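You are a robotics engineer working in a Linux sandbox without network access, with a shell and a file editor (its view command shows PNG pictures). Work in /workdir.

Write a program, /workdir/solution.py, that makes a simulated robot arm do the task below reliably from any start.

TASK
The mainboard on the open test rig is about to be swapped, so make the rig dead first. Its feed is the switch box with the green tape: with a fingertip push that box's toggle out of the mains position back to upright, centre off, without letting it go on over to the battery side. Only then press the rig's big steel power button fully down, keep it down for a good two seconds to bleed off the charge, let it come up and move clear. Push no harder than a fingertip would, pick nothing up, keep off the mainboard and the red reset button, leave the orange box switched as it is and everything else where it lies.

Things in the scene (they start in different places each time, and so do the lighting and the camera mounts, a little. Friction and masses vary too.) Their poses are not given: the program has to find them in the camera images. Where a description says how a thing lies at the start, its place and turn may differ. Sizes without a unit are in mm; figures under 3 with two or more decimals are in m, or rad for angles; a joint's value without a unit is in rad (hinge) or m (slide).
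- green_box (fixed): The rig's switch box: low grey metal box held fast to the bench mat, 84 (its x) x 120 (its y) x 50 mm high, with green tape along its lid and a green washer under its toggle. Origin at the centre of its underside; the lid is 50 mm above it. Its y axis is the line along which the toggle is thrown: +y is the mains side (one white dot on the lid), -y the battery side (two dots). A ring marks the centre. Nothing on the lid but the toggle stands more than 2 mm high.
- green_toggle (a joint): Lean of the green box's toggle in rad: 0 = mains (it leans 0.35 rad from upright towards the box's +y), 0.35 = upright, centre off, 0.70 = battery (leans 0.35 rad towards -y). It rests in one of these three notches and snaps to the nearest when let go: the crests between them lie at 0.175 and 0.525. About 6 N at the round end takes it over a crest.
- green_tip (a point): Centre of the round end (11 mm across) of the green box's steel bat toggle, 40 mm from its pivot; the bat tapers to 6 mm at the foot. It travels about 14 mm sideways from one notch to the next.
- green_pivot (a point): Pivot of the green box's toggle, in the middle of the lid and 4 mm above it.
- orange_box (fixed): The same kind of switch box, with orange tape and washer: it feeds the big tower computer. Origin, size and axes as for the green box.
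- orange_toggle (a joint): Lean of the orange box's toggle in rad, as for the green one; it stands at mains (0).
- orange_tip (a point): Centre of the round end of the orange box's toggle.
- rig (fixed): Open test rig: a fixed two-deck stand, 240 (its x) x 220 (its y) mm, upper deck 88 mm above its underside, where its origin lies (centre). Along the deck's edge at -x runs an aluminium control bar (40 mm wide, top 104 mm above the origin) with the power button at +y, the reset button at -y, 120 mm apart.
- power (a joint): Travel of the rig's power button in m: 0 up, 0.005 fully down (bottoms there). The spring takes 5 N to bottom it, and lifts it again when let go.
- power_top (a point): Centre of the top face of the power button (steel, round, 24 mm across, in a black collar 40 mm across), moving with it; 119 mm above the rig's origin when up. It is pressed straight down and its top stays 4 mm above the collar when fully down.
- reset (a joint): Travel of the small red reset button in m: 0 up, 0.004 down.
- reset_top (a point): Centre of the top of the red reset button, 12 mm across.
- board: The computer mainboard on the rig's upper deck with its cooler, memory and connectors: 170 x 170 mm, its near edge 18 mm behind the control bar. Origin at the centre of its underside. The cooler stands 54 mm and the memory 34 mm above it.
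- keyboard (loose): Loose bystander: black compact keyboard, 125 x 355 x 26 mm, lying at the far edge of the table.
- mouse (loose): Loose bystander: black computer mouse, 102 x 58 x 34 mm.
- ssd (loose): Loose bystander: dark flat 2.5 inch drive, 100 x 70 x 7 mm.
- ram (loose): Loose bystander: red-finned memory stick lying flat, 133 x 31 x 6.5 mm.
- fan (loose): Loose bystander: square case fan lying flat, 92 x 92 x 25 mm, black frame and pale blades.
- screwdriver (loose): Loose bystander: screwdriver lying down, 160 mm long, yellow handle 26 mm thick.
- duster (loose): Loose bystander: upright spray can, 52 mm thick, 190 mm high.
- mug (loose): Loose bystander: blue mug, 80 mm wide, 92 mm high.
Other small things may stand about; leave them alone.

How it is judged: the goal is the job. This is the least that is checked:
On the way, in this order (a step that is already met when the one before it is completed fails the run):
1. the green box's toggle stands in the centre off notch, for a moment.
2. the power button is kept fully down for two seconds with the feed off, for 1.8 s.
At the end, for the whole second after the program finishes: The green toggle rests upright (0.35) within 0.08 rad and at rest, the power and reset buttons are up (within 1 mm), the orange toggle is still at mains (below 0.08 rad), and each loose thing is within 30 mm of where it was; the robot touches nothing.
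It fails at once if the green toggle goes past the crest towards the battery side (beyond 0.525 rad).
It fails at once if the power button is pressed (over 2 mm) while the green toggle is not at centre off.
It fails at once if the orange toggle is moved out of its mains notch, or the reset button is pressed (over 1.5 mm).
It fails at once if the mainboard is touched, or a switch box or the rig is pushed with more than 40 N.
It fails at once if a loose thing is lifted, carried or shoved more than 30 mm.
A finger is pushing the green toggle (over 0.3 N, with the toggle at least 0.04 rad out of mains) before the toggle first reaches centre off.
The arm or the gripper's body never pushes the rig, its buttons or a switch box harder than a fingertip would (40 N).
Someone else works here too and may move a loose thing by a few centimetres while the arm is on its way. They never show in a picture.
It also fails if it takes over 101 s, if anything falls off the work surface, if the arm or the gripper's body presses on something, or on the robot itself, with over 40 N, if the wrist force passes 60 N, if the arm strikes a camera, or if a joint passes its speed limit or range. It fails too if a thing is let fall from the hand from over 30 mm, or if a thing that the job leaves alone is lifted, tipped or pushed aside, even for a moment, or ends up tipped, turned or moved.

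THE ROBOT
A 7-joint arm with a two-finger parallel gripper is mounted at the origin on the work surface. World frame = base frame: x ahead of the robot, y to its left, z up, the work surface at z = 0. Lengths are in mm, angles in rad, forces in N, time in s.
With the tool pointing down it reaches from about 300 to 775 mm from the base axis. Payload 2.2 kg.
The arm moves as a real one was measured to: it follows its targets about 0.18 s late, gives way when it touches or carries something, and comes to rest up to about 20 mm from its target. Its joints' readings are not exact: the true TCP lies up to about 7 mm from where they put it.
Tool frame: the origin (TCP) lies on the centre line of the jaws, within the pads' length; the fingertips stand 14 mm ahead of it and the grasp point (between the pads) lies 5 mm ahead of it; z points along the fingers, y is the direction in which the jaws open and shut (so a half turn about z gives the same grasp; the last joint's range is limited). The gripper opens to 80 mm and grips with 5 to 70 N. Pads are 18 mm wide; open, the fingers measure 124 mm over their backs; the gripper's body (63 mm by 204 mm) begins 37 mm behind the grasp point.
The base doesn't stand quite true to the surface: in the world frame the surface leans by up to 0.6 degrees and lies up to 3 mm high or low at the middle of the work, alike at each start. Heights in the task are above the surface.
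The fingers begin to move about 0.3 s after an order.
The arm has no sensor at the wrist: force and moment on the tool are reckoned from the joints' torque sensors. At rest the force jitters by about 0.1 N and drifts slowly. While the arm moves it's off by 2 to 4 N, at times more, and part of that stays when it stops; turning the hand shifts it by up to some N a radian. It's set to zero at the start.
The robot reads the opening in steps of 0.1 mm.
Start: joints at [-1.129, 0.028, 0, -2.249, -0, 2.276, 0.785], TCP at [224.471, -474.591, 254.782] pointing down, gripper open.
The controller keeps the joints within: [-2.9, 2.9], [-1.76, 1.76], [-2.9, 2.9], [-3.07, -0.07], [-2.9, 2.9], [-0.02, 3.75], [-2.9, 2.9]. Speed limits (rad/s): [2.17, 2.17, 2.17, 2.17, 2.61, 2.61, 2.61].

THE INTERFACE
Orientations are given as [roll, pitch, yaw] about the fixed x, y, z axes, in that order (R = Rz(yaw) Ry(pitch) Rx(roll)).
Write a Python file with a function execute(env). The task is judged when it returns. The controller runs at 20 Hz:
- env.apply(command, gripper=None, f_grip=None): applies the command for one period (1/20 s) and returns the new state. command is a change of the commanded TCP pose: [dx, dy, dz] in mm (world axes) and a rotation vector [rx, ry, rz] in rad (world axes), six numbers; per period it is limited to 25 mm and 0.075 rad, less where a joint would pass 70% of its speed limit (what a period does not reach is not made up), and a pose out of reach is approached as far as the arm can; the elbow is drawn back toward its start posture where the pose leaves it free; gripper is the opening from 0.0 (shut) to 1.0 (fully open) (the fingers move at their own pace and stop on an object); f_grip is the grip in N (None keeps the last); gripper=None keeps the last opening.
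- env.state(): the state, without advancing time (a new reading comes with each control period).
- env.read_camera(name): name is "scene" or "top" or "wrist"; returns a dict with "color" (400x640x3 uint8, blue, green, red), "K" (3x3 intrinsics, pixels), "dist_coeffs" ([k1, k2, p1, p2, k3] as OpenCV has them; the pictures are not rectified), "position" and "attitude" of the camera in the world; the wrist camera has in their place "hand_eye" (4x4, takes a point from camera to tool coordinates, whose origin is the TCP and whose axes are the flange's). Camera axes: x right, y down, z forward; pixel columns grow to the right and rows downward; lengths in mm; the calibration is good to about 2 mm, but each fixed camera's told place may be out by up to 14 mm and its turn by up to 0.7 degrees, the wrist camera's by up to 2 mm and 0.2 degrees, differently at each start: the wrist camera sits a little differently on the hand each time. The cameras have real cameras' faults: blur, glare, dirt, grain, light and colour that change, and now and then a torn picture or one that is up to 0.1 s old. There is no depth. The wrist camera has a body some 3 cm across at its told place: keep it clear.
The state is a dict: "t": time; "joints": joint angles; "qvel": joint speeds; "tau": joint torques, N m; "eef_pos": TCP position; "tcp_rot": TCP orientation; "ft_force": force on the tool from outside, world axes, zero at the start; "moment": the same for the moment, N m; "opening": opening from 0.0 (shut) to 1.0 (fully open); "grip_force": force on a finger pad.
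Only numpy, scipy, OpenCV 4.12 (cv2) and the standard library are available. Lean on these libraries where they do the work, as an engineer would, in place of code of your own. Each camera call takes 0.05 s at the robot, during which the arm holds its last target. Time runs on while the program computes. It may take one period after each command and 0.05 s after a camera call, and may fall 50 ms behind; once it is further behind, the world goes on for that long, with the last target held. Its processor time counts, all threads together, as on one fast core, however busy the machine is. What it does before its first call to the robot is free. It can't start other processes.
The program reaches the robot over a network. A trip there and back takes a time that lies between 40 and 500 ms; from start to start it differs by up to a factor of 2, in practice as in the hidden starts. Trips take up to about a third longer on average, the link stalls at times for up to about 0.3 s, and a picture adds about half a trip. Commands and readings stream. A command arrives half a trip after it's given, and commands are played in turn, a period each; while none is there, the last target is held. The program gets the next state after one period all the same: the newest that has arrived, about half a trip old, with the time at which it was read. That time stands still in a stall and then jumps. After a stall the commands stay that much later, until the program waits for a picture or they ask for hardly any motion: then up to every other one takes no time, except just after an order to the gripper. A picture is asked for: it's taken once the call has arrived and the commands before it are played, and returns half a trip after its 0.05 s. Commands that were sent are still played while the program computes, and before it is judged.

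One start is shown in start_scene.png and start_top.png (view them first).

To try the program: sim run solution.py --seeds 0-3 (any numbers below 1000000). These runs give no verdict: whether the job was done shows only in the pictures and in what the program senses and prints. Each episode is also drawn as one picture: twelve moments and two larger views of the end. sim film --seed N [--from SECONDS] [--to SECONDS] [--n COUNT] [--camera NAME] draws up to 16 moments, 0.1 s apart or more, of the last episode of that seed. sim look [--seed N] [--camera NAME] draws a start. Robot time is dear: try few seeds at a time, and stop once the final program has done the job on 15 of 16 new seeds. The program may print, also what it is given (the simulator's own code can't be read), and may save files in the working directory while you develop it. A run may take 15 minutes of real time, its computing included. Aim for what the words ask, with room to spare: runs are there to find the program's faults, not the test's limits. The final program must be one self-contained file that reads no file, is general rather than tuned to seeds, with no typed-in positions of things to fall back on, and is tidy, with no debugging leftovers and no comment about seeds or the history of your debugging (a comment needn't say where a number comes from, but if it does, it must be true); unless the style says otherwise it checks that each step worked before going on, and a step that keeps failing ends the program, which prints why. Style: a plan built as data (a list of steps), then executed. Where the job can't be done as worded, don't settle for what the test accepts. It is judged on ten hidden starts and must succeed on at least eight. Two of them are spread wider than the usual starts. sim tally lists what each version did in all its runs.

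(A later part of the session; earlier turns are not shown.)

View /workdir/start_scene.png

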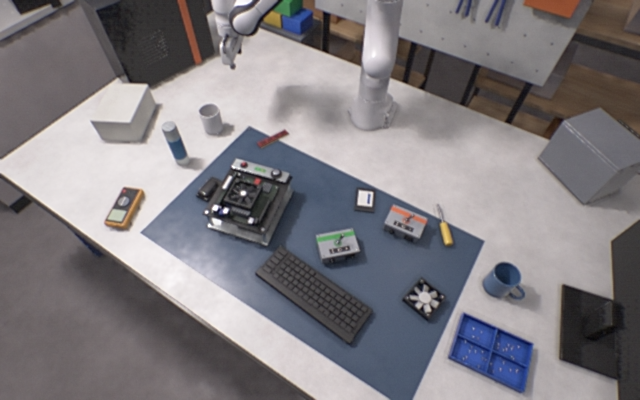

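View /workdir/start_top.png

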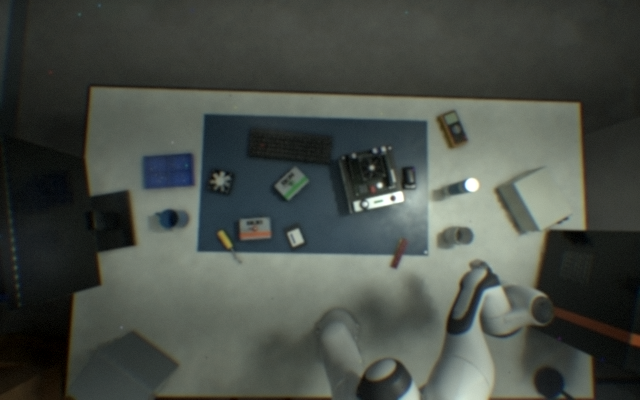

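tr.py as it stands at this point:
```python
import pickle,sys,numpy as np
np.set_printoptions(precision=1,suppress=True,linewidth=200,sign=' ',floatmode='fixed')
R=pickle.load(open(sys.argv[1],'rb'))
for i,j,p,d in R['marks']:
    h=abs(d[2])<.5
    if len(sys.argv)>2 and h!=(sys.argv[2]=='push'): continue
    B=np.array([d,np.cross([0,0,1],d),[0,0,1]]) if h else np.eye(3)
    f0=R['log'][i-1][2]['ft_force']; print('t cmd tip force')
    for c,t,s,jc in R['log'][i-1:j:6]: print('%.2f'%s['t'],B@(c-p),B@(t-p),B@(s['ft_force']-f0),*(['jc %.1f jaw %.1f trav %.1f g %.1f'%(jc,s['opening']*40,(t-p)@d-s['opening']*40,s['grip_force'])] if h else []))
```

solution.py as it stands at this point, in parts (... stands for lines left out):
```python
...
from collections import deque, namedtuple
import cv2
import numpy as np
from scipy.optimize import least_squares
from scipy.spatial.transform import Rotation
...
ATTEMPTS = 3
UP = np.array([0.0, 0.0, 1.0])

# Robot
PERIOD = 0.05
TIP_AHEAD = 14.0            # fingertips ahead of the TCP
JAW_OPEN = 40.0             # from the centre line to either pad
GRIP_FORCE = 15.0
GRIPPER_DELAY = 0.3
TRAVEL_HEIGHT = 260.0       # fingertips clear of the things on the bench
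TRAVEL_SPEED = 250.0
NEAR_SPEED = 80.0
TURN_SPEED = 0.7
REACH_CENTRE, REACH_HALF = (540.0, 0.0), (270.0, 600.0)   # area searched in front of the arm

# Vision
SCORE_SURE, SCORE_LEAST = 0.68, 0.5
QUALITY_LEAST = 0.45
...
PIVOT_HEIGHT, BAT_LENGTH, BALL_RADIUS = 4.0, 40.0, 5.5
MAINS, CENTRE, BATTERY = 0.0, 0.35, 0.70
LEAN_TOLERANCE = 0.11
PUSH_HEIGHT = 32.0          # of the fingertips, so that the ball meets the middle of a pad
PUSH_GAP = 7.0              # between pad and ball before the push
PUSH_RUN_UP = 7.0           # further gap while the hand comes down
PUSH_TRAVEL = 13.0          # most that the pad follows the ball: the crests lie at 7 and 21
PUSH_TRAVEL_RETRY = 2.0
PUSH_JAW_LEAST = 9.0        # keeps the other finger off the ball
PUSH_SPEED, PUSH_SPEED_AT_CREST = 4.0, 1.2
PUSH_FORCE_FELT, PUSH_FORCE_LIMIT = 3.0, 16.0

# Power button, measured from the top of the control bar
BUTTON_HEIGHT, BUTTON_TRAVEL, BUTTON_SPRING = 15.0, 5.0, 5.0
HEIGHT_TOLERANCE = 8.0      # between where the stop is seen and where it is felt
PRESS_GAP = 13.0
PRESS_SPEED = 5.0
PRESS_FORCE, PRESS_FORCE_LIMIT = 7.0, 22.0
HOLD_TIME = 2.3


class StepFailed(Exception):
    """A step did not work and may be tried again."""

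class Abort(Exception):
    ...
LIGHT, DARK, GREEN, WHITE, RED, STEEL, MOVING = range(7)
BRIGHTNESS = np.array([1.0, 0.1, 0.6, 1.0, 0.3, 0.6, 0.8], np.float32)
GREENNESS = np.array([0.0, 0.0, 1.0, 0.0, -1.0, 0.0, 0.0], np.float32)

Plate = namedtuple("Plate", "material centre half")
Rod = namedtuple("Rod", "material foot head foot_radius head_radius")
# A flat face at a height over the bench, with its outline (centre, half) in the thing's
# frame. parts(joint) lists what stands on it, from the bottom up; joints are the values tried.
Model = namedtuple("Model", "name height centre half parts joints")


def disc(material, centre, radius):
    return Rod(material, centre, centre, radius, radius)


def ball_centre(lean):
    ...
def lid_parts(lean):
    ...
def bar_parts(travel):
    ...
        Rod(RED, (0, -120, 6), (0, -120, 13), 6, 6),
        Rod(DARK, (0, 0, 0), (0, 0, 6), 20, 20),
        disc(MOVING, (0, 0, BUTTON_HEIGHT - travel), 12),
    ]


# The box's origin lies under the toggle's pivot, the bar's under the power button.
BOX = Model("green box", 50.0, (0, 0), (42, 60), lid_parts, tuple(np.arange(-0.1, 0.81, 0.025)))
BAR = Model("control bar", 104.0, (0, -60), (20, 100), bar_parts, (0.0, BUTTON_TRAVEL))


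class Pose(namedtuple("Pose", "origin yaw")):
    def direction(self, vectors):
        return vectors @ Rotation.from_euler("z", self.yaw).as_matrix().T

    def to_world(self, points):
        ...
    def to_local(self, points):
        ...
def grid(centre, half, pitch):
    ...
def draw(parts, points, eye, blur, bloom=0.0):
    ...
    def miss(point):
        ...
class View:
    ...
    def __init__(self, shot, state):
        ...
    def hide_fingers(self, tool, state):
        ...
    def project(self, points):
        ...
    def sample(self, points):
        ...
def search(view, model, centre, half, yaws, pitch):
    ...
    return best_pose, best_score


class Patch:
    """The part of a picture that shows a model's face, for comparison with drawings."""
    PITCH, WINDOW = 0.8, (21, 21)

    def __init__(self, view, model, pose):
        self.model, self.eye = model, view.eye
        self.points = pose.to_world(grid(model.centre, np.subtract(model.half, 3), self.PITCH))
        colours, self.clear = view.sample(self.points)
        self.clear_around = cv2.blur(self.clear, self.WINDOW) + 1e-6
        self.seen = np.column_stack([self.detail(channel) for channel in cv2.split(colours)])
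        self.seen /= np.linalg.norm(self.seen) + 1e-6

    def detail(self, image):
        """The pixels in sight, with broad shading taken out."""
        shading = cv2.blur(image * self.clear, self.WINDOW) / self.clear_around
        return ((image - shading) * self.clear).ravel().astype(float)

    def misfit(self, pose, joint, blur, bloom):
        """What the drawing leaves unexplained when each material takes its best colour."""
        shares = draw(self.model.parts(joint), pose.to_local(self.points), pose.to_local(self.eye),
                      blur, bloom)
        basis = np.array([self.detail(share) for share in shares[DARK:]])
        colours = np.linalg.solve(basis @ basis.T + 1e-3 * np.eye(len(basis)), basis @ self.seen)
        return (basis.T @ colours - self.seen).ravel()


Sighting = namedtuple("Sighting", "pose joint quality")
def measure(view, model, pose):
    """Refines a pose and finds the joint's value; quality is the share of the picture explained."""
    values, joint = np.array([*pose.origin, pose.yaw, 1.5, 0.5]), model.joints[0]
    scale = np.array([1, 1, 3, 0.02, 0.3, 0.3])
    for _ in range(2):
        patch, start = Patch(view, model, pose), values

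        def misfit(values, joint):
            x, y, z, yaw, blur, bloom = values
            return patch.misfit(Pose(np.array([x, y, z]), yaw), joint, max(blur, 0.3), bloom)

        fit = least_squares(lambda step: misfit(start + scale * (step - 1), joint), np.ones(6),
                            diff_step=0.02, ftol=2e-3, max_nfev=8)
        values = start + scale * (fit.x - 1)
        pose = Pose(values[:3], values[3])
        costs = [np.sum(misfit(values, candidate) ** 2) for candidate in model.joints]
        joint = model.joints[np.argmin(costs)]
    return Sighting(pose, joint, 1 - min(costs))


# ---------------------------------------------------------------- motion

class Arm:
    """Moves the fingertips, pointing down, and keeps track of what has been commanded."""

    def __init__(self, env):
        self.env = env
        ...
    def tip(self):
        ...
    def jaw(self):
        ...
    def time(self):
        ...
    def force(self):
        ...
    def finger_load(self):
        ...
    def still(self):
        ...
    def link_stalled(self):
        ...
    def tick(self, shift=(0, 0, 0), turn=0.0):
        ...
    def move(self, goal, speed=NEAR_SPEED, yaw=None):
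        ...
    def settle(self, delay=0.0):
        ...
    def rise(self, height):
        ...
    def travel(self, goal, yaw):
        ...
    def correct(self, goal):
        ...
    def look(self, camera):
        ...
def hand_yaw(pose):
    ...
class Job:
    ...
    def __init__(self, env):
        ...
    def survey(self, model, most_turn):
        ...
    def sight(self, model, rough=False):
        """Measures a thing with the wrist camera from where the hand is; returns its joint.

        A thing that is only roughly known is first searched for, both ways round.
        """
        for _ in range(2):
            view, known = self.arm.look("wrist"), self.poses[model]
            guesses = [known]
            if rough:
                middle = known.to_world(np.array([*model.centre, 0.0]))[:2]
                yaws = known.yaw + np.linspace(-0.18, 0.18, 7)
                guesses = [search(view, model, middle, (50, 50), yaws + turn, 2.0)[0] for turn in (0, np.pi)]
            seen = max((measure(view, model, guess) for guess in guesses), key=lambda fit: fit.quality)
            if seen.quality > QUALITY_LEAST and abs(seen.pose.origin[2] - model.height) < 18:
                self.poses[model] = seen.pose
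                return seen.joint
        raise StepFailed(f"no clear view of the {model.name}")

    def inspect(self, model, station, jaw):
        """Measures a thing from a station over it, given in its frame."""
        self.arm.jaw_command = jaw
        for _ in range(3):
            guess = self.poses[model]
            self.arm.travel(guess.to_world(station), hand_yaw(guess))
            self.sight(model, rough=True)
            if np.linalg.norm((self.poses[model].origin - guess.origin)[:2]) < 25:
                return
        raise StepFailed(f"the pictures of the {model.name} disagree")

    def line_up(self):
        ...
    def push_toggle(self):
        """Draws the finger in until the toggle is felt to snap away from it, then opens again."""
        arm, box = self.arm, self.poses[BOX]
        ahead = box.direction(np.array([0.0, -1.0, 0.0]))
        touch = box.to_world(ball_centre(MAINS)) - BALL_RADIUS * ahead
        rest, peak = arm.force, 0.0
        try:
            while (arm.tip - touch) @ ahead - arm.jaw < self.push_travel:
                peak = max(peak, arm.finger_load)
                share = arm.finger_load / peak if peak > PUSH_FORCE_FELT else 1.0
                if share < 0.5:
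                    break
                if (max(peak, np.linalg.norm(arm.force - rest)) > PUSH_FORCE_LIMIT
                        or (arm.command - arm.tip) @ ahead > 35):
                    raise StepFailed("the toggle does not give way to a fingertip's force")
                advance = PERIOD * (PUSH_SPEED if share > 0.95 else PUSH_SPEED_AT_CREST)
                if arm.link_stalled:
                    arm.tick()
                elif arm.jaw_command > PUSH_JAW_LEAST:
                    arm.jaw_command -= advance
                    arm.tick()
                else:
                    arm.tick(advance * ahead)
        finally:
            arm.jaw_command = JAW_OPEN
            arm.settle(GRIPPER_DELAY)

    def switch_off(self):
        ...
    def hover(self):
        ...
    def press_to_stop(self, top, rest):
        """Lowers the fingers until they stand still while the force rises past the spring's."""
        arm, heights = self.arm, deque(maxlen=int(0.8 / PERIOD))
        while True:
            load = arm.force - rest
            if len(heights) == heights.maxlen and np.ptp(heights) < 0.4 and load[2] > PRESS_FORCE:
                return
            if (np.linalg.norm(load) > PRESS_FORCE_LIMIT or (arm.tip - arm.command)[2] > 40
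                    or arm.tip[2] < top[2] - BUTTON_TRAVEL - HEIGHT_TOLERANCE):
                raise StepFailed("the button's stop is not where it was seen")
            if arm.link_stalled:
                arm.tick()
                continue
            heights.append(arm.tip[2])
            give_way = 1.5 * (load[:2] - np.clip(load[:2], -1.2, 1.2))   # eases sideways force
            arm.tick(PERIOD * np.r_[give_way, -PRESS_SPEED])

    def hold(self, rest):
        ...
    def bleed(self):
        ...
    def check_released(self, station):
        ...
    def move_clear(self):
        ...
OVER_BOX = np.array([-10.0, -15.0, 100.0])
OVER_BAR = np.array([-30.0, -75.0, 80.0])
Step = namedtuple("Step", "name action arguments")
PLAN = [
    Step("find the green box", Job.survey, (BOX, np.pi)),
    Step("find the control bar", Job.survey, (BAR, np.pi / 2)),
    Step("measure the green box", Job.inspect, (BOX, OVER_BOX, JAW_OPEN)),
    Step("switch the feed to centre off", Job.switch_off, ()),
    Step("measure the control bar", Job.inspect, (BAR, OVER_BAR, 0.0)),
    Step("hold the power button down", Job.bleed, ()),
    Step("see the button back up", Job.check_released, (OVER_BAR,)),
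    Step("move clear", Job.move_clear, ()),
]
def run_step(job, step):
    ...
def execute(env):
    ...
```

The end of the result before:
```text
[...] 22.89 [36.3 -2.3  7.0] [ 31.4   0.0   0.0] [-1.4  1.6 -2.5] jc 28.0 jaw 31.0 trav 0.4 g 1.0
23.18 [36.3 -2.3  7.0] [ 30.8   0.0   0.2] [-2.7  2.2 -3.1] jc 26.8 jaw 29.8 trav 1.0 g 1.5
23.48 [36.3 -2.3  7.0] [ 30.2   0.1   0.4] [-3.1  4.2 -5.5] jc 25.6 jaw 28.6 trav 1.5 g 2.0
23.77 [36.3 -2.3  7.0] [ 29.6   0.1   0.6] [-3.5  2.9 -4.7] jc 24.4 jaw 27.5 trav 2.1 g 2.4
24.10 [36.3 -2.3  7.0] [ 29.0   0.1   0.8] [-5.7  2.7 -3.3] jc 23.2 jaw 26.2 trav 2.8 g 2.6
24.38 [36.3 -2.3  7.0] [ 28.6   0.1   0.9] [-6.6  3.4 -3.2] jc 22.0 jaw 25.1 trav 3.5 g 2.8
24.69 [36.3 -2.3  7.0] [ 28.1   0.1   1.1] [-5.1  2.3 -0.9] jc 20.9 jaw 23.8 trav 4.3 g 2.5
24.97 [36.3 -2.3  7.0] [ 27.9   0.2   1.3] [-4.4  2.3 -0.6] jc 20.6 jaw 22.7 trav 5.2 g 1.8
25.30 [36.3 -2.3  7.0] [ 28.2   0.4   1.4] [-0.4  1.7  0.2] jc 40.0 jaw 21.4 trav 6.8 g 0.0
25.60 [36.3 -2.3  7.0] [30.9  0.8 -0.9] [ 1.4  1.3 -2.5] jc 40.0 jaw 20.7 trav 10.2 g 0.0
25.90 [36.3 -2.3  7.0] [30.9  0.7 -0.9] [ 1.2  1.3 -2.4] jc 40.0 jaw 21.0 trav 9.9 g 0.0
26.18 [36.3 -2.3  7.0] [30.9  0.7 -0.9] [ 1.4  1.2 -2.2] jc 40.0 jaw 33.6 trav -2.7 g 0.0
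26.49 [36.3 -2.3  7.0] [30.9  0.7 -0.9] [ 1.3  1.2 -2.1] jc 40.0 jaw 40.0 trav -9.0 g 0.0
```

```bash
cd /workdir; python3 tr.py d/s443953.pkl push; python3 tr.py d/s427515.pkl press | head -32;  python3 tr.py d/s443953.pkl press | head -30; python3 - <<'E'
import pickle,cv2,numpy as np
ims=[]
for f in ('427594','443953','444730'):
    R=pickle.load(open(f'd/s{f}.pkl','rb')); M=[m for m in R['meas'] if 'box' in m[1]]; ims.append(np.hstack([M[i][0][0]['color'] for i in (0,-2,-1)]))
cv2.imwrite('m.png',np.vstack(ims))
E
```

View /workdir/m.png

```text
t cmd tip force
15.26 [ 34.3   5.6   1.2] [32.9  1.0 -0.7] [ 0.0  0.0  0.0] jc 40.0 jaw 40.0 trav -7.1 g 0.0
16.50 [ 34.3   5.6   1.2] [33.0  1.0 -0.7] [ 0.2  0.1 -0.4] jc 38.8 jaw 40.0 trav -7.0 g 0.0
16.77 [ 34.3   5.6   1.2] [33.0  1.0 -0.7] [ 0.0  0.0 -0.4] jc 37.6 jaw 40.0 trav -7.0 g 0.0
17.10 [ 34.3   5.6   1.2] [33.0  0.9 -0.7] [ 0.2  0.1 -0.4] jc 36.4 jaw 39.4 trav -6.4 g 0.0
17.41 [ 34.3   5.6   1.2] [33.1  0.9 -0.7] [ 0.2  0.2 -0.6] jc 35.2 jaw 38.2 trav -5.1 g 0.0
17.60 [ 34.3   5.6   1.2] [33.1  0.9 -0.7] [-0.1 -0.1 -0.6] jc 34.0 jaw 37.4 trav -4.3 g 0.0
18.01 [ 34.3   5.6   1.2] [33.2  0.9 -0.8] [ 0.1 -0.0 -0.6] jc 33.0 jaw 35.9 trav -2.7 g 0.0
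18.32 [ 34.3   5.6   1.2] [33.2  0.9 -0.8] [ 0.1  0.3 -0.9] jc 31.8 jaw 35.0 trav -1.8 g 0.0
18.58 [ 34.3   5.6   1.2] [33.3  0.9 -0.8] [ 0.1  0.7 -1.0] jc 30.6 jaw 34.1 trav -0.8 g 0.0
18.91 [ 34.3   5.6   1.2] [33.3  0.9 -0.8] [ 0.1  0.3 -1.1] jc 29.4 jaw 32.9 trav 0.4 g 0.0
19.22 [ 34.3   5.6   1.2] [32.8  1.0 -0.8] [-0.5 -0.6 -0.5] jc 28.2 jaw 31.6 trav 1.2 g 0.3
19.52 [ 34.3   5.6   1.2] [31.7  1.2 -0.8] [-1.9 -0.6  1.1] jc 27.0 jaw 30.4 trav 1.3 g 0.7
19.82 [ 34.3   5.6   1.2] [30.7  1.3 -0.8] [-2.7 -1.4  0.8] jc 25.8 jaw 29.2 trav 1.5 g 1.0
20.11 [ 34.3   5.6   1.2] [29.7  1.5 -0.8] [-3.3 -3.3  1.6] jc 24.6 jaw 28.1 trav 1.6 g 1.3
20.39 [ 34.3   5.6   1.2] [28.8  1.7 -0.8] [-1.6 -3.8  2.2] jc 23.4 jaw 27.0 trav 1.8 g 1.6
20.72 [ 34.3   5.6   1.2] [27.7  1.9 -0.8] [-4.1 -4.1  2.4] jc 22.2 jaw 25.6 trav 2.0 g 2.1
20.99 [ 34.3   5.6   1.2] [26.8  2.0 -0.8] [-4.3 -4.6  4.0] jc 21.0 jaw 24.5 trav 2.3 g 2.3
21.30 [ 34.3   5.6   1.2] [25.8  2.2 -0.8] [-3.9 -4.9  3.8] jc 19.8 jaw 23.3 trav 2.4 g 2.5
21.57 [ 34.3   5.6   1.2] [24.8  2.3 -0.8] [-4.8 -4.4  3.2] jc 18.6 jaw 22.2 trav 2.6 g 3.0
21.89 [ 34.3   5.6   1.2] [23.7  2.4 -0.8] [-5.1 -5.8  5.4] jc 17.4 jaw 20.9 trav 2.8 g 3.2
22.20 [ 34.3   5.6   1.2] [22.7  2.5 -0.9] [-4.9 -7.1  7.3] jc 16.2 jaw 19.8 trav 2.9 g 3.4
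22.51 [ 34.3   5.6   1.2] [21.6  2.6 -0.9] [-7.2 -5.6  6.8] jc 15.0 jaw 18.5 trav 3.1 g 4.0
22.78 [ 34.3   5.6   1.2] [20.7  2.6 -0.9] [-7.3 -6.6  7.8] jc 13.8 jaw 17.4 trav 3.3 g 4.2
23.09 [ 34.3   5.6   1.2] [19.7  2.6 -0.7] [-8.6 -7.1  9.4] jc 12.6 jaw 16.2 trav 3.5 g 4.4
23.42 [ 34.3   5.6   1.2] [18.8  2.6 -0.6] [-9.2 -6.7  8.4] jc 11.4 jaw 14.9 trav 3.9 g 4.7
23.71 [ 34.3   5.6   1.2] [18.1  2.7 -0.4] [-9.1 -7.4  8.4] jc 10.2 jaw 13.7 trav 4.4 g 5.1
24.02 [ 34.3   5.6   1.2] [17.6  2.6 -0.1] [-8.5 -7.6  9.0] jc 9.0 jaw 12.4 trav 5.2 g 5.0
24.31 [ 35.2   5.6   1.2] [ 17.7   2.7   0.3] [-7.1 -5.5  7.4] jc 9.0 jaw 11.3 trav 6.4 g 4.0
24.61 [ 35.4   5.6   1.2] [ 27.0   1.8   0.7] [-3.6  0.8  2.8] jc 40.0 jaw 10.1 trav 16.9 g 2.3
24.90 [ 35.4   5.6   1.2] [ 26.5   1.9   0.7] [-4.6 -0.2  3.2] jc 40.0 jaw 9.1 trav 17.4 g 2.8
25.18 [ 35.4   5.6   1.2] [ 26.5   1.9   0.7] [-4.7 -0.1  3.2] jc 40.0 jaw 9.0 trav 17.5 g 2.8
25.50 [ 35.4   5.6   1.2] [ 29.4   1.4   0.7] [-1.2  0.6  0.7] jc 40.0 jaw 16.8 trav 12.5 g 0.0
25.79 [ 35.4   5.6   1.2] [ 31.6   1.0   0.7] [ 0.9 -0.2  0.0] jc 40.0 jaw 31.3 trav 0.3 g 0.0
26.06 [ 35.4   5.6   1.2] [ 31.6   1.0   0.7] [ 1.1 -0.2  0.5] jc 40.0 jaw 39.9 trav -8.3 g 0.0
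26.42 [ 35.4   5.6   1.2] [ 31.6   1.0   0.7] [ 0.9  0.2  0.6] jc 40.0 jaw 40.0 trav -8.4 g 0.0
t cmd tip force
37.54 [  0.6   2.6  12.8] [  0.4   1.6  14.0] [ 0.0  0.0  0.0]
37.83 [  0.6   2.6  11.3] [  0.4   1.6  14.0] [ 0.3 -0.0 -0.3]
38.14 [ 0.6  2.6  9.8] [  0.5   1.7  14.0] [ 0.5  0.3 -0.1]
38.42 [ 0.6  2.6  8.3] [  0.6   1.6  13.2] [-0.5  0.9  0.0]
38.72 [ 0.5  2.6  6.8] [  0.7   1.6  11.6] [-1.0 -0.0  1.8]
39.04 [ 0.5  2.6  5.3] [  0.7   1.6  10.0] [-0.9 -1.7  3.1]
39.33 [ 0.5  2.6  3.8] [ 0.7  1.6  8.5] [-1.2 -1.4  3.3]
39.64 [ 0.3  2.6  2.3] [ 0.6  1.6  7.0] [-0.9 -1.2  4.5]
39.94 [ 0.3  2.3  0.8] [ 0.6  1.6  5.5] [-2.0 -2.1  3.5]
40.22 [ 0.2  2.0 -0.7] [ 0.5  1.6  4.1] [-0.6 -2.1  2.1]
40.52 [ 0.2  1.8 -2.2] [ 0.5  1.4  2.6] [-1.0 -0.6  2.6]
40.83 [ 0.0  1.8 -3.7] [ 0.5  1.4  2.3] [-1.7 -0.3  2.9]
41.13 [-0.1  1.8 -5.2] [ 0.5  1.4  1.7] [-1.6 -0.6  2.6]
41.41 [-0.2  1.8 -6.7] [ 0.5  1.5  0.9] [-1.2 -0.3  2.9]
41.73 [-0.2  1.8 -8.2] [ 0.5  1.5  0.2] [-0.2  0.3  4.6]
42.04 [-0.2  1.8 -9.7] [ 0.5  1.5 -0.7] [-0.3 -0.2  5.3]
42.32 [ -0.2   1.8 -11.2] [ 0.5  1.5 -1.4] [-1.8  0.1  6.9]
42.63 [ -0.7   1.8 -12.7] [ 0.5  1.5 -2.2] [-3.2 -0.1  7.8]
42.94 [ -1.3   1.8 -14.2] [ 0.6  1.5 -2.7] [-1.7 -0.6  9.5]
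43.23 [ -1.7   1.8 -15.7] [ 0.6  1.5 -2.8] [-2.9 -0.5 11.5]
43.41 [ -2.5   1.8 -17.2] [ 0.6  1.5 -2.9] [-3.2 -0.4 12.8]
43.83 [ -2.5   1.8 -17.2] [ 0.6  1.5 -3.0] [-4.1 -0.6 15.4]
44.14 [ -2.5   1.8 -17.2] [ 0.6  1.5 -3.0] [-5.2  0.1 18.1]
44.44 [ -2.5   1.8 -17.2] [ 0.6  1.5 -3.0] [-5.3  0.2 18.1]
44.74 [ -2.5   1.8 -17.2] [ 0.6  1.5 -3.0] [-5.3  0.1 18.2]
45.03 [ -2.5   1.8 -17.2] [ 0.5  1.5 -3.0] [-5.4  0.1 18.4]
45.31 [ -2.5   1.8 -17.2] [ 0.5  1.5 -3.0] [-5.4  0.2 18.5]
45.62 [ -2.5   1.8 -17.2] [ 0.6  1.5 -3.0] [-5.4  0.3 18.5]
45.93 [ -2.2   1.9 -13.8] [ 0.6  1.5 -3.0] [-5.4  0.3 18.5]
46.23 [-1.1  2.2  1.3] [ 0.6  1.5 -3.0] [-5.3  0.4 18.4]
46.53 [  0.2   2.5  17.4] [ 0.6  1.5 -2.9] [-3.6  0.6 12.8]
t cmd tip force
36.17 [-1.9  3.4 18.0] [  2.2   1.4  12.0] [ 0.0  0.0  0.0]
36.49 [-1.9  3.4 16.5] [  2.1   1.5  11.9] [-0.1 -0.0 -0.4]
36.80 [-1.9  3.4 15.0] [  2.1   1.5  11.9] [-0.0 -0.3 -0.0]
37.05 [-1.9  3.4 13.5] [  1.7   1.7  11.6] [-0.1 -0.7  0.4]
37.40 [-1.9  3.4 12.0] [  1.2   2.0  10.9] [-0.2 -1.3 -1.3]
37.69 [-1.9  3.2 10.5] [  0.8   2.3  10.3] [-0.9 -2.2 -1.2]
37.98 [-2.0  2.9  9.0] [ 0.3  2.5  9.8] [-1.5 -1.7 -1.2]
38.28 [-2.1  2.8  7.5] [-0.1  2.7  9.2] [-0.9 -1.4 -0.7]
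38.59 [-2.1  2.8  6.0] [-0.6  2.6  8.7] [-0.1 -1.9 -0.9]
38.88 [-2.1  2.8  4.5] [-1.2  2.7  8.1] [-0.7 -1.2 -0.4]
39.20 [-2.1  2.8  3.0] [-1.6  3.0  7.6] [-0.4 -0.3 -0.1]
39.50 [-2.1  2.8  1.5] [-1.8  3.1  6.4] [-0.7 -0.7 -0.3]
39.79 [-2.1  2.8  0.0] [-1.8  3.0  4.8] [-1.7 -1.7 -0.8]
40.08 [-2.2  2.7 -1.2] [-1.8  3.0  3.4] [ 0.1 -1.5 -0.9]
40.40 [-2.2  2.6 -2.7] [-1.8  3.0  2.3] [-0.1 -1.5  0.6]
40.67 [-2.2  2.6 -4.2] [-1.8  3.0  2.2] [-0.3 -1.5  0.8]
40.99 [-2.2  2.6 -5.7] [-1.8  3.0  1.5] [ 0.6 -1.1  1.5]
41.28 [-2.2  2.6 -7.2] [-1.8  3.0  0.7] [-0.8 -0.5  1.3]
41.60 [-2.2  2.6 -8.7] [-1.7  3.1 -0.1] [-1.6 -0.4  0.5]
41.90 [ -2.5   2.6 -10.2] [-1.7  3.1 -0.9] [-2.6  0.5  1.1]
42.20 [ -3.0   2.6 -11.7] [-1.7  3.1 -1.7] [-2.3 -0.2  3.1]
42.49 [ -3.5   2.6 -13.2] [-1.7  3.1 -2.4] [-1.5 -1.6  3.6]
42.77 [ -3.8   2.6 -14.7] [-1.7  3.1 -2.9] [-1.4 -0.3  5.6]
43.08 [ -4.0   2.6 -16.2] [-1.7  3.1 -3.0] [-2.3  0.3  7.6]
43.38 [ -4.5   2.6 -17.7] [-1.7  3.1 -3.1] [-2.9  0.5  9.9]
43.70 [ -4.5   2.6 -17.7] [-1.7  3.1 -3.1] [-4.0  1.2 12.2]
43.95 [ -4.5   2.6 -17.7] [-1.7  3.1 -3.2] [-4.6  1.4 14.3]
44.27 [ -4.5   2.6 -17.7] [-1.7  3.1 -3.2] [-4.7  1.7 14.6]
44.55 [ -4.5   2.6 -17.7] [-1.7  3.1 -3.2] [-4.6  1.8 14.6]
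```

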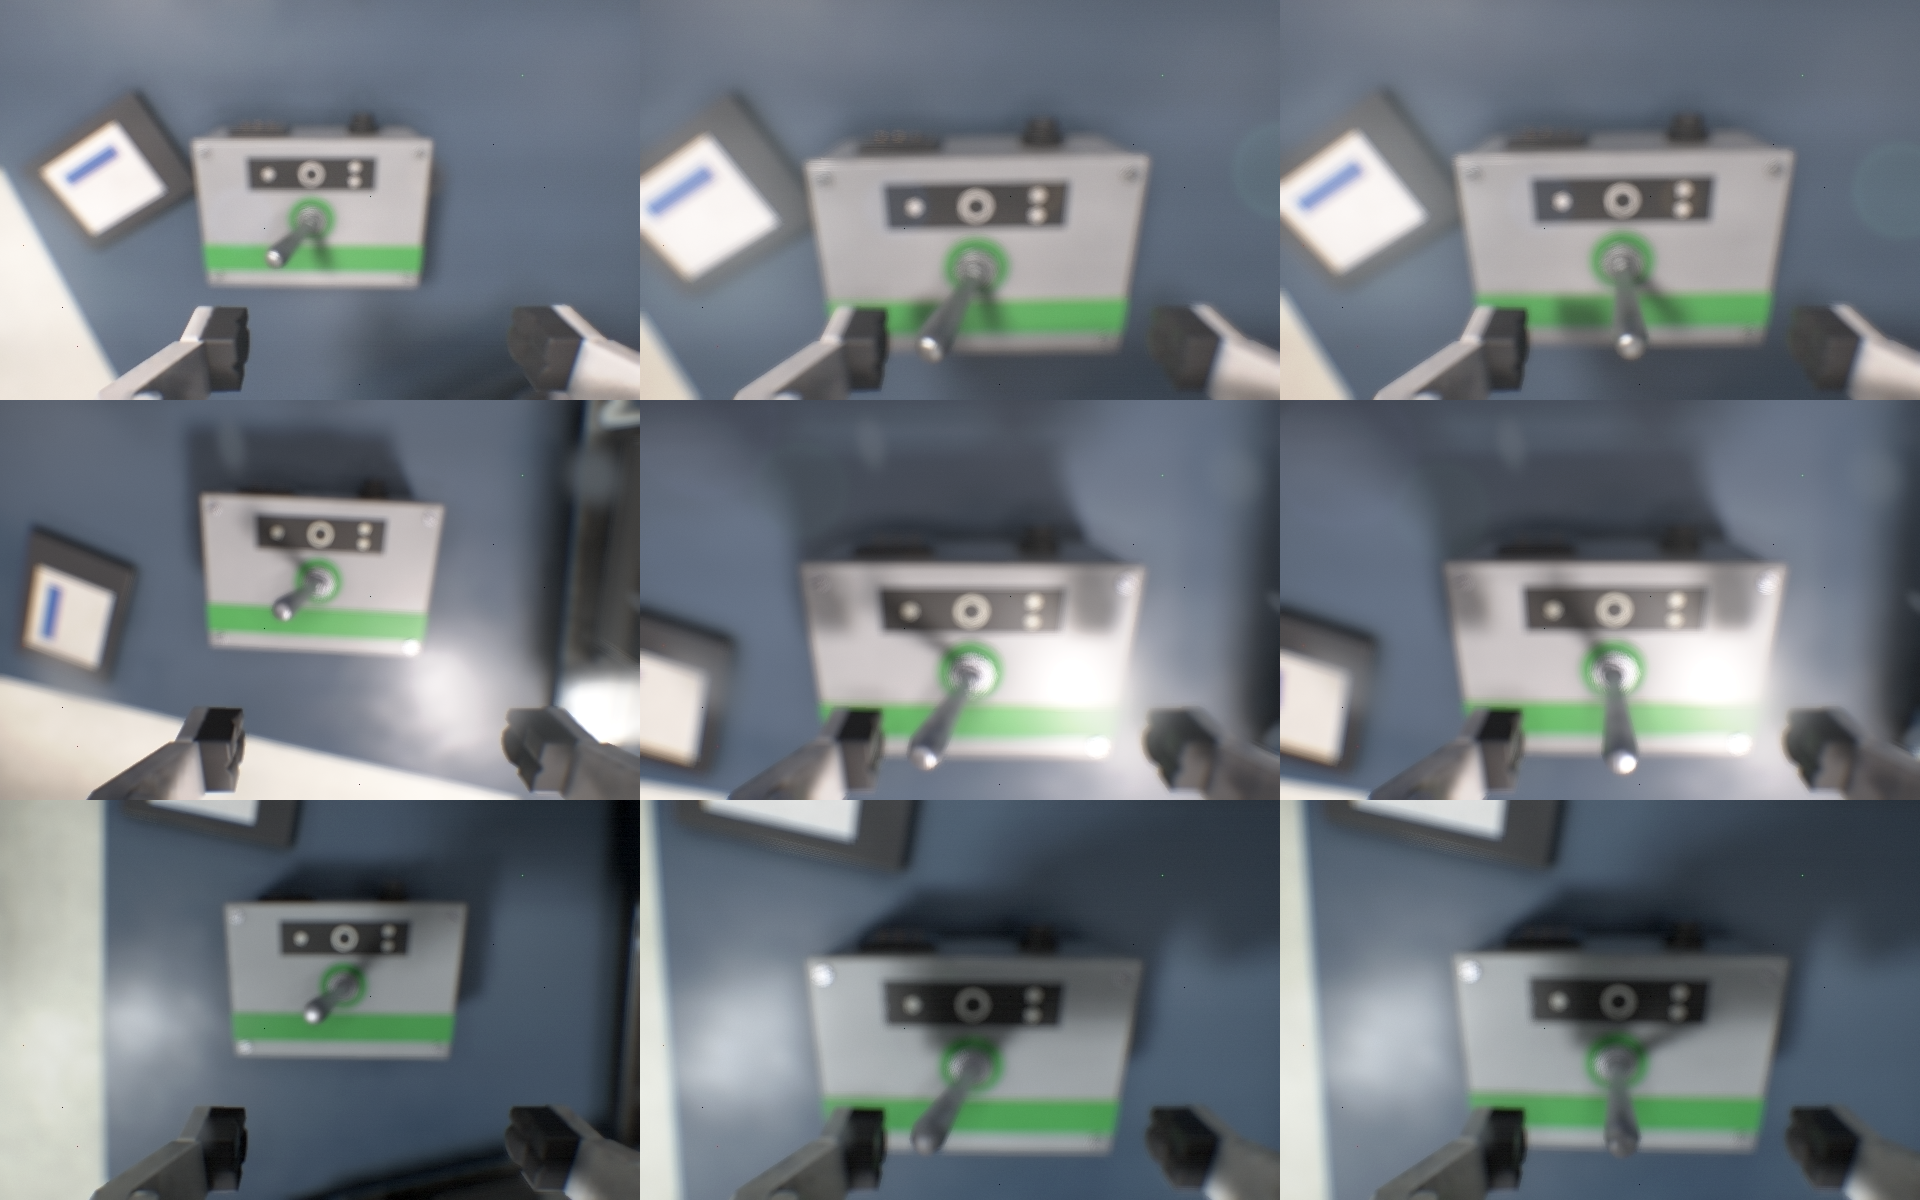

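```bash
cd /workdir; cp solution.py v3.py; python3 - <<'E'
s=open('solution.py').read()
def rep(a,b):
    global s
    assert s.count(a)==1,a
    s=s.replace(a,b)
def between(a,b,new):
    global s
    i=s.index(a); j=s.index(b,i) if b else len(s); s=s[:i]+new+s[j:]
rep('joints are the values tried.','joints are the values tried,\n# and by_hue says that they are told apart by colour alone, which shadows do not mislead.')
rep('half parts joints")','half parts joints by_hue")')
rep('0.81, 0.025)))','0.81, 0.025)), True)'); rep('(0.0, BUTTON_TRAVEL))','(0.0, BUTTON_TRAVEL), False)')
rep('def __init__(self, view, model, pose):','def __init__(self, view, model, pose, by_hue=False):')
rep('''        self.clear_around =''','''        if by_hue:
            colours = colours / (colours.sum(axis=2, keepdims=True) + 1)
        self.clear_around =''')
between('    for _ in range(2):\n        patch, start','# ---------------------------------------------------------------- motion','''    for _ in range(2):
        patch = Patch(view, model, pose)
        fit = least_squares(lambda step: patch.misfit(values + scale * (step - 1), joint), np.ones(6),
                            diff_step=0.02, ftol=2e-3, max_nfev=8)
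        values = values + scale * (fit.x - 1)
        pose = Pose(values[:3], values[3])
        patch = Patch(view, model, pose, model.by_hue)
        joint = min(model.joints, key=lambda candidate: np.sum(patch.misfit(values, candidate) ** 2))
    return Sighting(pose, joint, 1 - 2 * fit.cost)


''')
rep('def misfit(self, pose, joint, blur, bloom):','def misfit(self, values, joint):')
rep('''its best colour."""
''','''its best colour."""
        pose, (blur, bloom) = Pose(values[:3], values[3]), values[4:]
''')
rep('                      blur, bloom)','                      max(blur, 0.3), bloom)')
between('        rest, peak = arm.force, 0.0','        finally:\n            arm.jaw_command','''        rest, peak, ceiling = arm.force, 0.0, arm.command[2] + PUSH_LIFT
        try:
            while (arm.tip - touch) @ ahead - arm.jaw < self.push_travel:
                load, peak = arm.force - rest, max(peak, arm.finger_load)
                share = arm.finger_load / peak if peak > PUSH_FORCE_FELT else 1.0
                if share < 0.5:
                    break
                if max(peak, np.linalg.norm(load)) > FORCE_LIMIT or (arm.command - arm.tip) @ ahead > 35:
                    raise StepFailed("the toggle does not give way to a fingertip's force")
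                if arm.link_stalled:
                    arm.tick()
                    continue
                speed, velocity = PUSH_SPEED if share > 0.95 else PUSH_SPEED_AT_CREST, np.zeros(3)
                if arm.jaw_command > PUSH_JAW_LEAST:
                    arm.jaw_command -= PERIOD * speed
                else:
                    velocity += speed * ahead
                if arm.finger_load > 0.8 and arm.command[2] < ceiling:
                    # The ball rises on its arc: give way upwards until the force is square to the bat.
                    velocity[2] = np.clip(load[2] + np.tan(CENTRE) * arm.finger_load, 0, 4)
                arm.tick(PERIOD * velocity)
''')
rep('PUSH_FORCE_FELT, PUSH_FORCE_LIMIT = 3.0, 16.0','PUSH_LIFT = 9.0             # most that the hand gives way upwards\nPUSH_FORCE_FELT = 3.0')
rep('PRESS_FORCE, PRESS_FORCE_LIMIT = 7.0, 22.0','PRESS_FORCE = 7.0'); rep('> PRESS_FORCE_LIMIT','> FORCE_LIMIT')
rep('GRIPPER_DELAY = 0.3\n','GRIPPER_DELAY = 0.3\nFORCE_LIMIT = 20.0          # any push is broken off here\n')
rep('PRESS_SPEED = 5.0','PRESS_SPEED, PRESS_SPEED_AT_STOP = 5.0, 2.5')
between('        arm, heights = self.arm','            if (np.linalg.norm(load) > FORCE','''        arm, trace = self.arm, deque(maxlen=round(1.0 / PERIOD))
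        while True:
            load = arm.force - rest
            if len(trace) == trace.maxlen:
                earlier_height, earlier_load = trace[0]
                if earlier_height - arm.tip[2] < 0.4 and load[2] > max(PRESS_FORCE, earlier_load + 1.0):
                    return
''')
rep('heights.append(arm.tip[2])','trace.append((arm.tip[2], load[2]))\n            speed = PRESS_SPEED if arm.tip[2] > top[2] else PRESS_SPEED_AT_STOP')
rep('give_way, -PRESS_SPEED]','give_way, -speed]')
open('solution.py','w').write(s)
E
OPENBLAS_NUM_THREADS=1 python3 - <<'E' && { cat solution.py tail.py > dev.py; sim run dev.py --seeds 8,0,11,16; }
import pickle,glob
from solution import *
for f in glob.glob('d/[rs]*.pkl'):
    R=pickle.load(open(f,'rb')); o=[]
    for raw,n,_,p,j in R['meas']:
        r=measure(View(*raw),BOX if 'box' in n else BAR,Pose(*p))
        if r.quality>.5:o.append('%.2f>%.2f(%.2f)'%(j,*r[1:]))
    print(*o)
E
```

```text
-0.05>-0.03(0.80) -0.03>-0.03(0.79) -0.00>-0.03(0.82) 0.35>0.35(0.81) 0.00>0.00(0.81) 0.00>0.00(0.80)
-0.00>-0.03(0.86) 0.12>-0.03(0.83) 0.15>-0.03(0.83) 0.32>0.32(0.86) 0.00>0.00(0.79) 0.00>0.00(0.79)
-0.03>-0.03(0.84) -0.03>-0.03(0.72) -0.03>-0.03(0.73) 0.32>0.35(0.75) 0.00>0.00(0.79) 0.00>0.00(0.80)
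0.02>-0.00(0.75) -0.03>-0.00(0.75) -0.03>-0.00(0.76) -0.03>-0.00(0.75) 0.35>0.32(0.76) 0.00>0.00(0.78) 0.00>0.00(0.77)
0.05>-0.05(0.80) 0.05>-0.05(0.81) 0.37>0.32(0.83) 0.00>0.00(0.77) 0.00>0.00(0.77)
-0.03>-0.00(0.77) -0.00>-0.00(0.78) 0.32>0.32(0.80) 0.00>0.00(0.79) 0.00>0.00(0.78)
seed 8: ran (53.8 s, 3.64 s of it while the program computed)
  peaks (forces smoothed over 0.04 s; joint_speed as a share of its limit): {'wrist_N': 13.13, 'joint_speed': 0.34}
  printed:
    find the green box: match 0.85
    find the control bar: match 0.75
       t=8.7 green box [462.6  34.9  52. ] yaw 0.229 joint -0.025 q 0.84 d [ 0.6 -1.1  2. ] tip [-14.9 -20.   95.1]
    measure the green box: done
       t=13.8 green box [462.6  36.5  53.1] yaw 0.232 joint -0.025 q 0.72 d [0.  1.6 1.1] tip [-0.5 -8.6 29.8]
       t=16.0 green box [462.5  36.5  53. ] yaw 0.233 joint -0.025 q 0.73 d [-0.1  0.  -0.2] tip [  1.  -13.8  31.3]
       push: max travel 16.7 min jaw 12.1 peak 7.3
       contact 1.1 reach past contact 15.5 second load 4.3 lateral 0.9..3.9
       t=25.9 green box [462.6  36.6  53.1] yaw 0.230 joint 0.350 q 0.77 d [0.1 0.1 0.2] tip [  3.8 -12.6  35.4]
    switch the feed to centre off: toggle seen at 0.35 rad
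       t=31.2 control bar [ 408.9 -215.4  105.2] yaw 0.426 joint 0.000 q 0.79 d [1.8 0.  1.2] tip [-33.6 -79.   74.9]
       t=31.2 control bar [ 459.1 -322.7  100.3] yaw 3.620 joint 0.000 q 0.47 d [ 0.1  3.8 -3.7] tip [ 32.9 -41.3  79.8]
    measure the control bar: done
       press [-2.1  2.9 -3. ] [-3.2  1.1  7.8]
    hold the power button down: held for 2.3 s with 12.6 N
       t=50.4 control bar [ 408.8 -215.6  105.5] yaw 0.426 joint 0.000 q 0.80 d [-0.  -0.2  0.2] tip [-27.9 -73.3  76.4]
    see the button back up: done
    move clear: done
       saved d/s443953.pkl
seed 0: ran (58.91 s, 3.8 s of it while the program computed)
  peaks (forces smoothed over 0.04 s; joint_speed as a share of its limit): {'wrist_N': 12.24, 'joint_speed': 0.33}
  printed:
    find the green box: match 0.85
    find the control bar: match 0.82
       t=10.7 green box [502.2 321.7  54.5] yaw 0.904 joint -0.025 q 0.86 d [0.2 1.7 4.5] tip [ -1.7 -15.2  87.9]
    measure the green box: done
       t=15.8 green box [501.6 322.7  55.4] yaw 0.909 joint -0.025 q 0.88 d [-0.6  1.1  1. ] tip [-1.5 -7.3 27.2]
       t=18.3 green box [501.4 322.7  55.3] yaw 0.907 joint -0.000 q 0.87 d [-0.1 -0.  -0.1] tip [ -0.8 -13.5  29.3]
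       push: max travel 15.8 min jaw 12.1 peak 7.1
       contact 0.1 reach past contact 15.7 second load 4.4 lateral -0.6..1.3
       t=28.4 green box [501.5 322.6  55.2] yaw 0.906 joint 0.350 q 0.89 d [ 0.  -0.1 -0.1] tip [  1.3 -12.3  37.1]
    switch the feed to centre off: toggle seen at 0.35 rad
       t=36.8 control bar [ 495.2 -218.5  106.1] yaw 0.017 joint 0.000 q 0.74 d [1.  1.6 2.1] tip [-24.5 -70.7  70.9]
       t=36.8 control bar [ 498.2 -337.3   98.9] yaw 3.206 joint 0.000 q 0.50 d [ 0.4  2.6 -5.1] tip [ 23.2 -49.3  78.1]
    measure the control bar: done
       press [ 1.1  1.3 -3.1] [-2.5 -0.2  7.1]
    hold the power button down: held for 2.3 s with 10.4 N
       t=55.2 control bar [ 495.4 -218.6  106.1] yaw 0.015 joint 0.000 q 0.75 d [ 0.2 -0.1 -0. ] tip [-28.5 -72.8  76.1]
    see the button back up: done
    move clear: done
       saved d/s435463.pkl
seed 11: ran (60.83 s, 5.04 s of it while the program computed)
  peaks (forces smoothed over 0.04 s; joint_speed as a share of its limit): {'wrist_N': 10.0, 'joint_speed': 0.29}
  printed:
    find the green box: match 0.90
    find the control bar: match 0.81
       t=10.9 green box [636.4 116.1  53.5] yaw -0.215 joint -0.000 q 0.88 d [ 0.4 -1.9  3.5] tip [-27.1 -14.5  88.9]
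       t=10.9 green box [598.3 125.5  79.1] yaw 2.930 joint 0.800 q 0.47 d [10.3 -2.5 29.1] tip [-12.1  15.6  63.3]
    measure the green box: done
       t=16.0 green box [635.5 117.1  53.9] yaw -0.208 joint -0.025 q 0.76 d [-0.9  1.   0.4] tip [ 0.8 -7.6 29. ]
       t=18.1 green box [635.6 117.   54.1] yaw -0.207 joint -0.025 q 0.75 d [ 0.1 -0.1  0.2] tip [  2.6 -12.6  28.7]
       t=20.1 green box [635.6 117.   54.1] yaw -0.207 joint -0.025 q 0.76 d [-0.  0.  0.] tip [  3.2 -12.5  30.1]
       t=22.2 green box [635.5 117.   53.9] yaw -0.207 joint -0.000 q 0.77 d [-0.1 -0.  -0.2] tip [  4.  -12.2  32.4]
       t=24.3 green box [635.6 117.   54.1] yaw -0.207 joint -0.025 q 0.77 d [0.1 0.  0.3] tip [  0.1 -13.8  31.9]
       push: max travel 14.7 min jaw 15.2 peak 5.9
       contact 0.1 reach past contact 14.6 second load 2.5 lateral 0.1..1.6
       t=33.2 green box [635.6 117.1  54. ] yaw -0.209 joint 0.325 q 0.78 d [ 0.   0.1 -0.1] tip [  1.6 -11.3  35.6]
    switch the feed to centre off: toggle seen at 0.32 rad
       t=38.8 control bar [ 493.6 -144.8  104.4] yaw -0.058 joint 0.000 q 0.82 d [-0.7 -0.6  0.4] tip [-36.  -85.7  76.1]
       t=38.8 control bar [ 488.9 -262.   104.6] yaw 3.118 joint 0.000 q 0.48 d [3.1 1.9 0.6] tip [ 37.  -32.9  75.9]
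    measure the control bar: done
       press [ 0.5  0.6 -1.4] [-3.5  3.2  7.5]
    hold the power button down: held for 2.3 s with 9.8 N
       t=57.3 control bar [ 493.8 -144.9  104.9] yaw -0.059 joint 0.000 q 0.81 d [ 0.2 -0.2  0.4] tip [-30.  -73.1  76.2]
    see the button back up: done
    move clear: done
       saved d/s414751.pkl
seed 16: ran (59.34 s, 4.91 s of it while the program computed)
  peaks (forces smoothed over 0.04 s; joint_speed as a share of its limit): {'wrist_N': 11.29, 'joint_speed': 0.3}
  printed:
    find the green box: match 0.91
    find the control bar: match 0.76
       t=10.6 green box [472.9  51.9  52.6] yaw 0.156 joint -0.000 q 0.88 d [ 0.9 -0.1  2.6] tip [-22.  -24.2  94.6]
       t=10.6 green box [441.7  45.9  95.7] yaw 3.299 joint 0.800 q 0.49 d [17.7  1.9 45.7] tip [-9.8 23.1 51.5]
    measure the green box: done
       t=16.1 green box [472.3  52.9  52.5] yaw 0.161 joint -0.025 q 0.74 d [-0.6  1.  -0.1] tip [ 0.6 -8.4 30.9]
       t=18.5 green box [472.6  53.2  53.5] yaw 0.160 joint -0.025 q 0.71 d [0.3 0.3 1. ] tip [  0.2 -13.9  30. ]
       push: max travel 16.5 min jaw 10.7 peak 7.5
       contact 0.9 reach past contact 15.6 second load 4.6 lateral 0.3..3.3
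       t=28.9 green box [472.7  53.2  53.5] yaw 0.159 joint 0.325 q 0.75 d [ 0.1  0.  -0. ] tip [  3.3 -11.6  34.4]
    switch the feed to centre off: toggle seen at 0.32 rad
       t=34.5 control bar [ 406.7 -206.2  106.5] yaw 0.113 joint 0.000 q 0.75 d [2.4 2.3 2.5] tip [-12.3 -46.9  74.8]
       t=34.5 control bar [ 421.6 -323.6  103.8] yaw 3.304 joint 5.000 q 0.50 d [ 1.8  3.9 -0.2] tip [ 10.4 -72.   77.5]
       t=37.5 control bar [ 406.3 -206.2  105.2] yaw 0.114 joint 0.000 q 0.69 d [-0.4  0.   1.2] tip [-32.7 -72.   76.7]
       t=37.5 control bar [ 421.8 -321.5  103.4] yaw 3.300 joint 0.000 q 0.52 d [ 1.6  6.  -0.6] tip [ 32.9 -45.8  78.5]
    measure the control bar: done
       press [ 0.1 -0.9 -3.1] [-1.5  1.8 10.4]
    hold the power button down: held for 2.3 s with 13.8 N
       t=55.7 control bar [ 406.2 -206.3  105.2] yaw 0.113 joint 0.000 q 0.68 d [-0.1 -0.1  0. ] tip [-29.4 -73.6  77.1]
    see the button back up: done
    move clear: done
       saved d/s417210.pkl
seed 0 drawn, picture: /workdir/pics/film_15_0.png
seed 8 drawn, picture: /workdir/pics/film_15_8.png
seed 11 drawn, picture: /workdir/pics/film_15_11.png
seed 16 drawn, picture: /workdir/pics/film_15_16.png
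4 run
```

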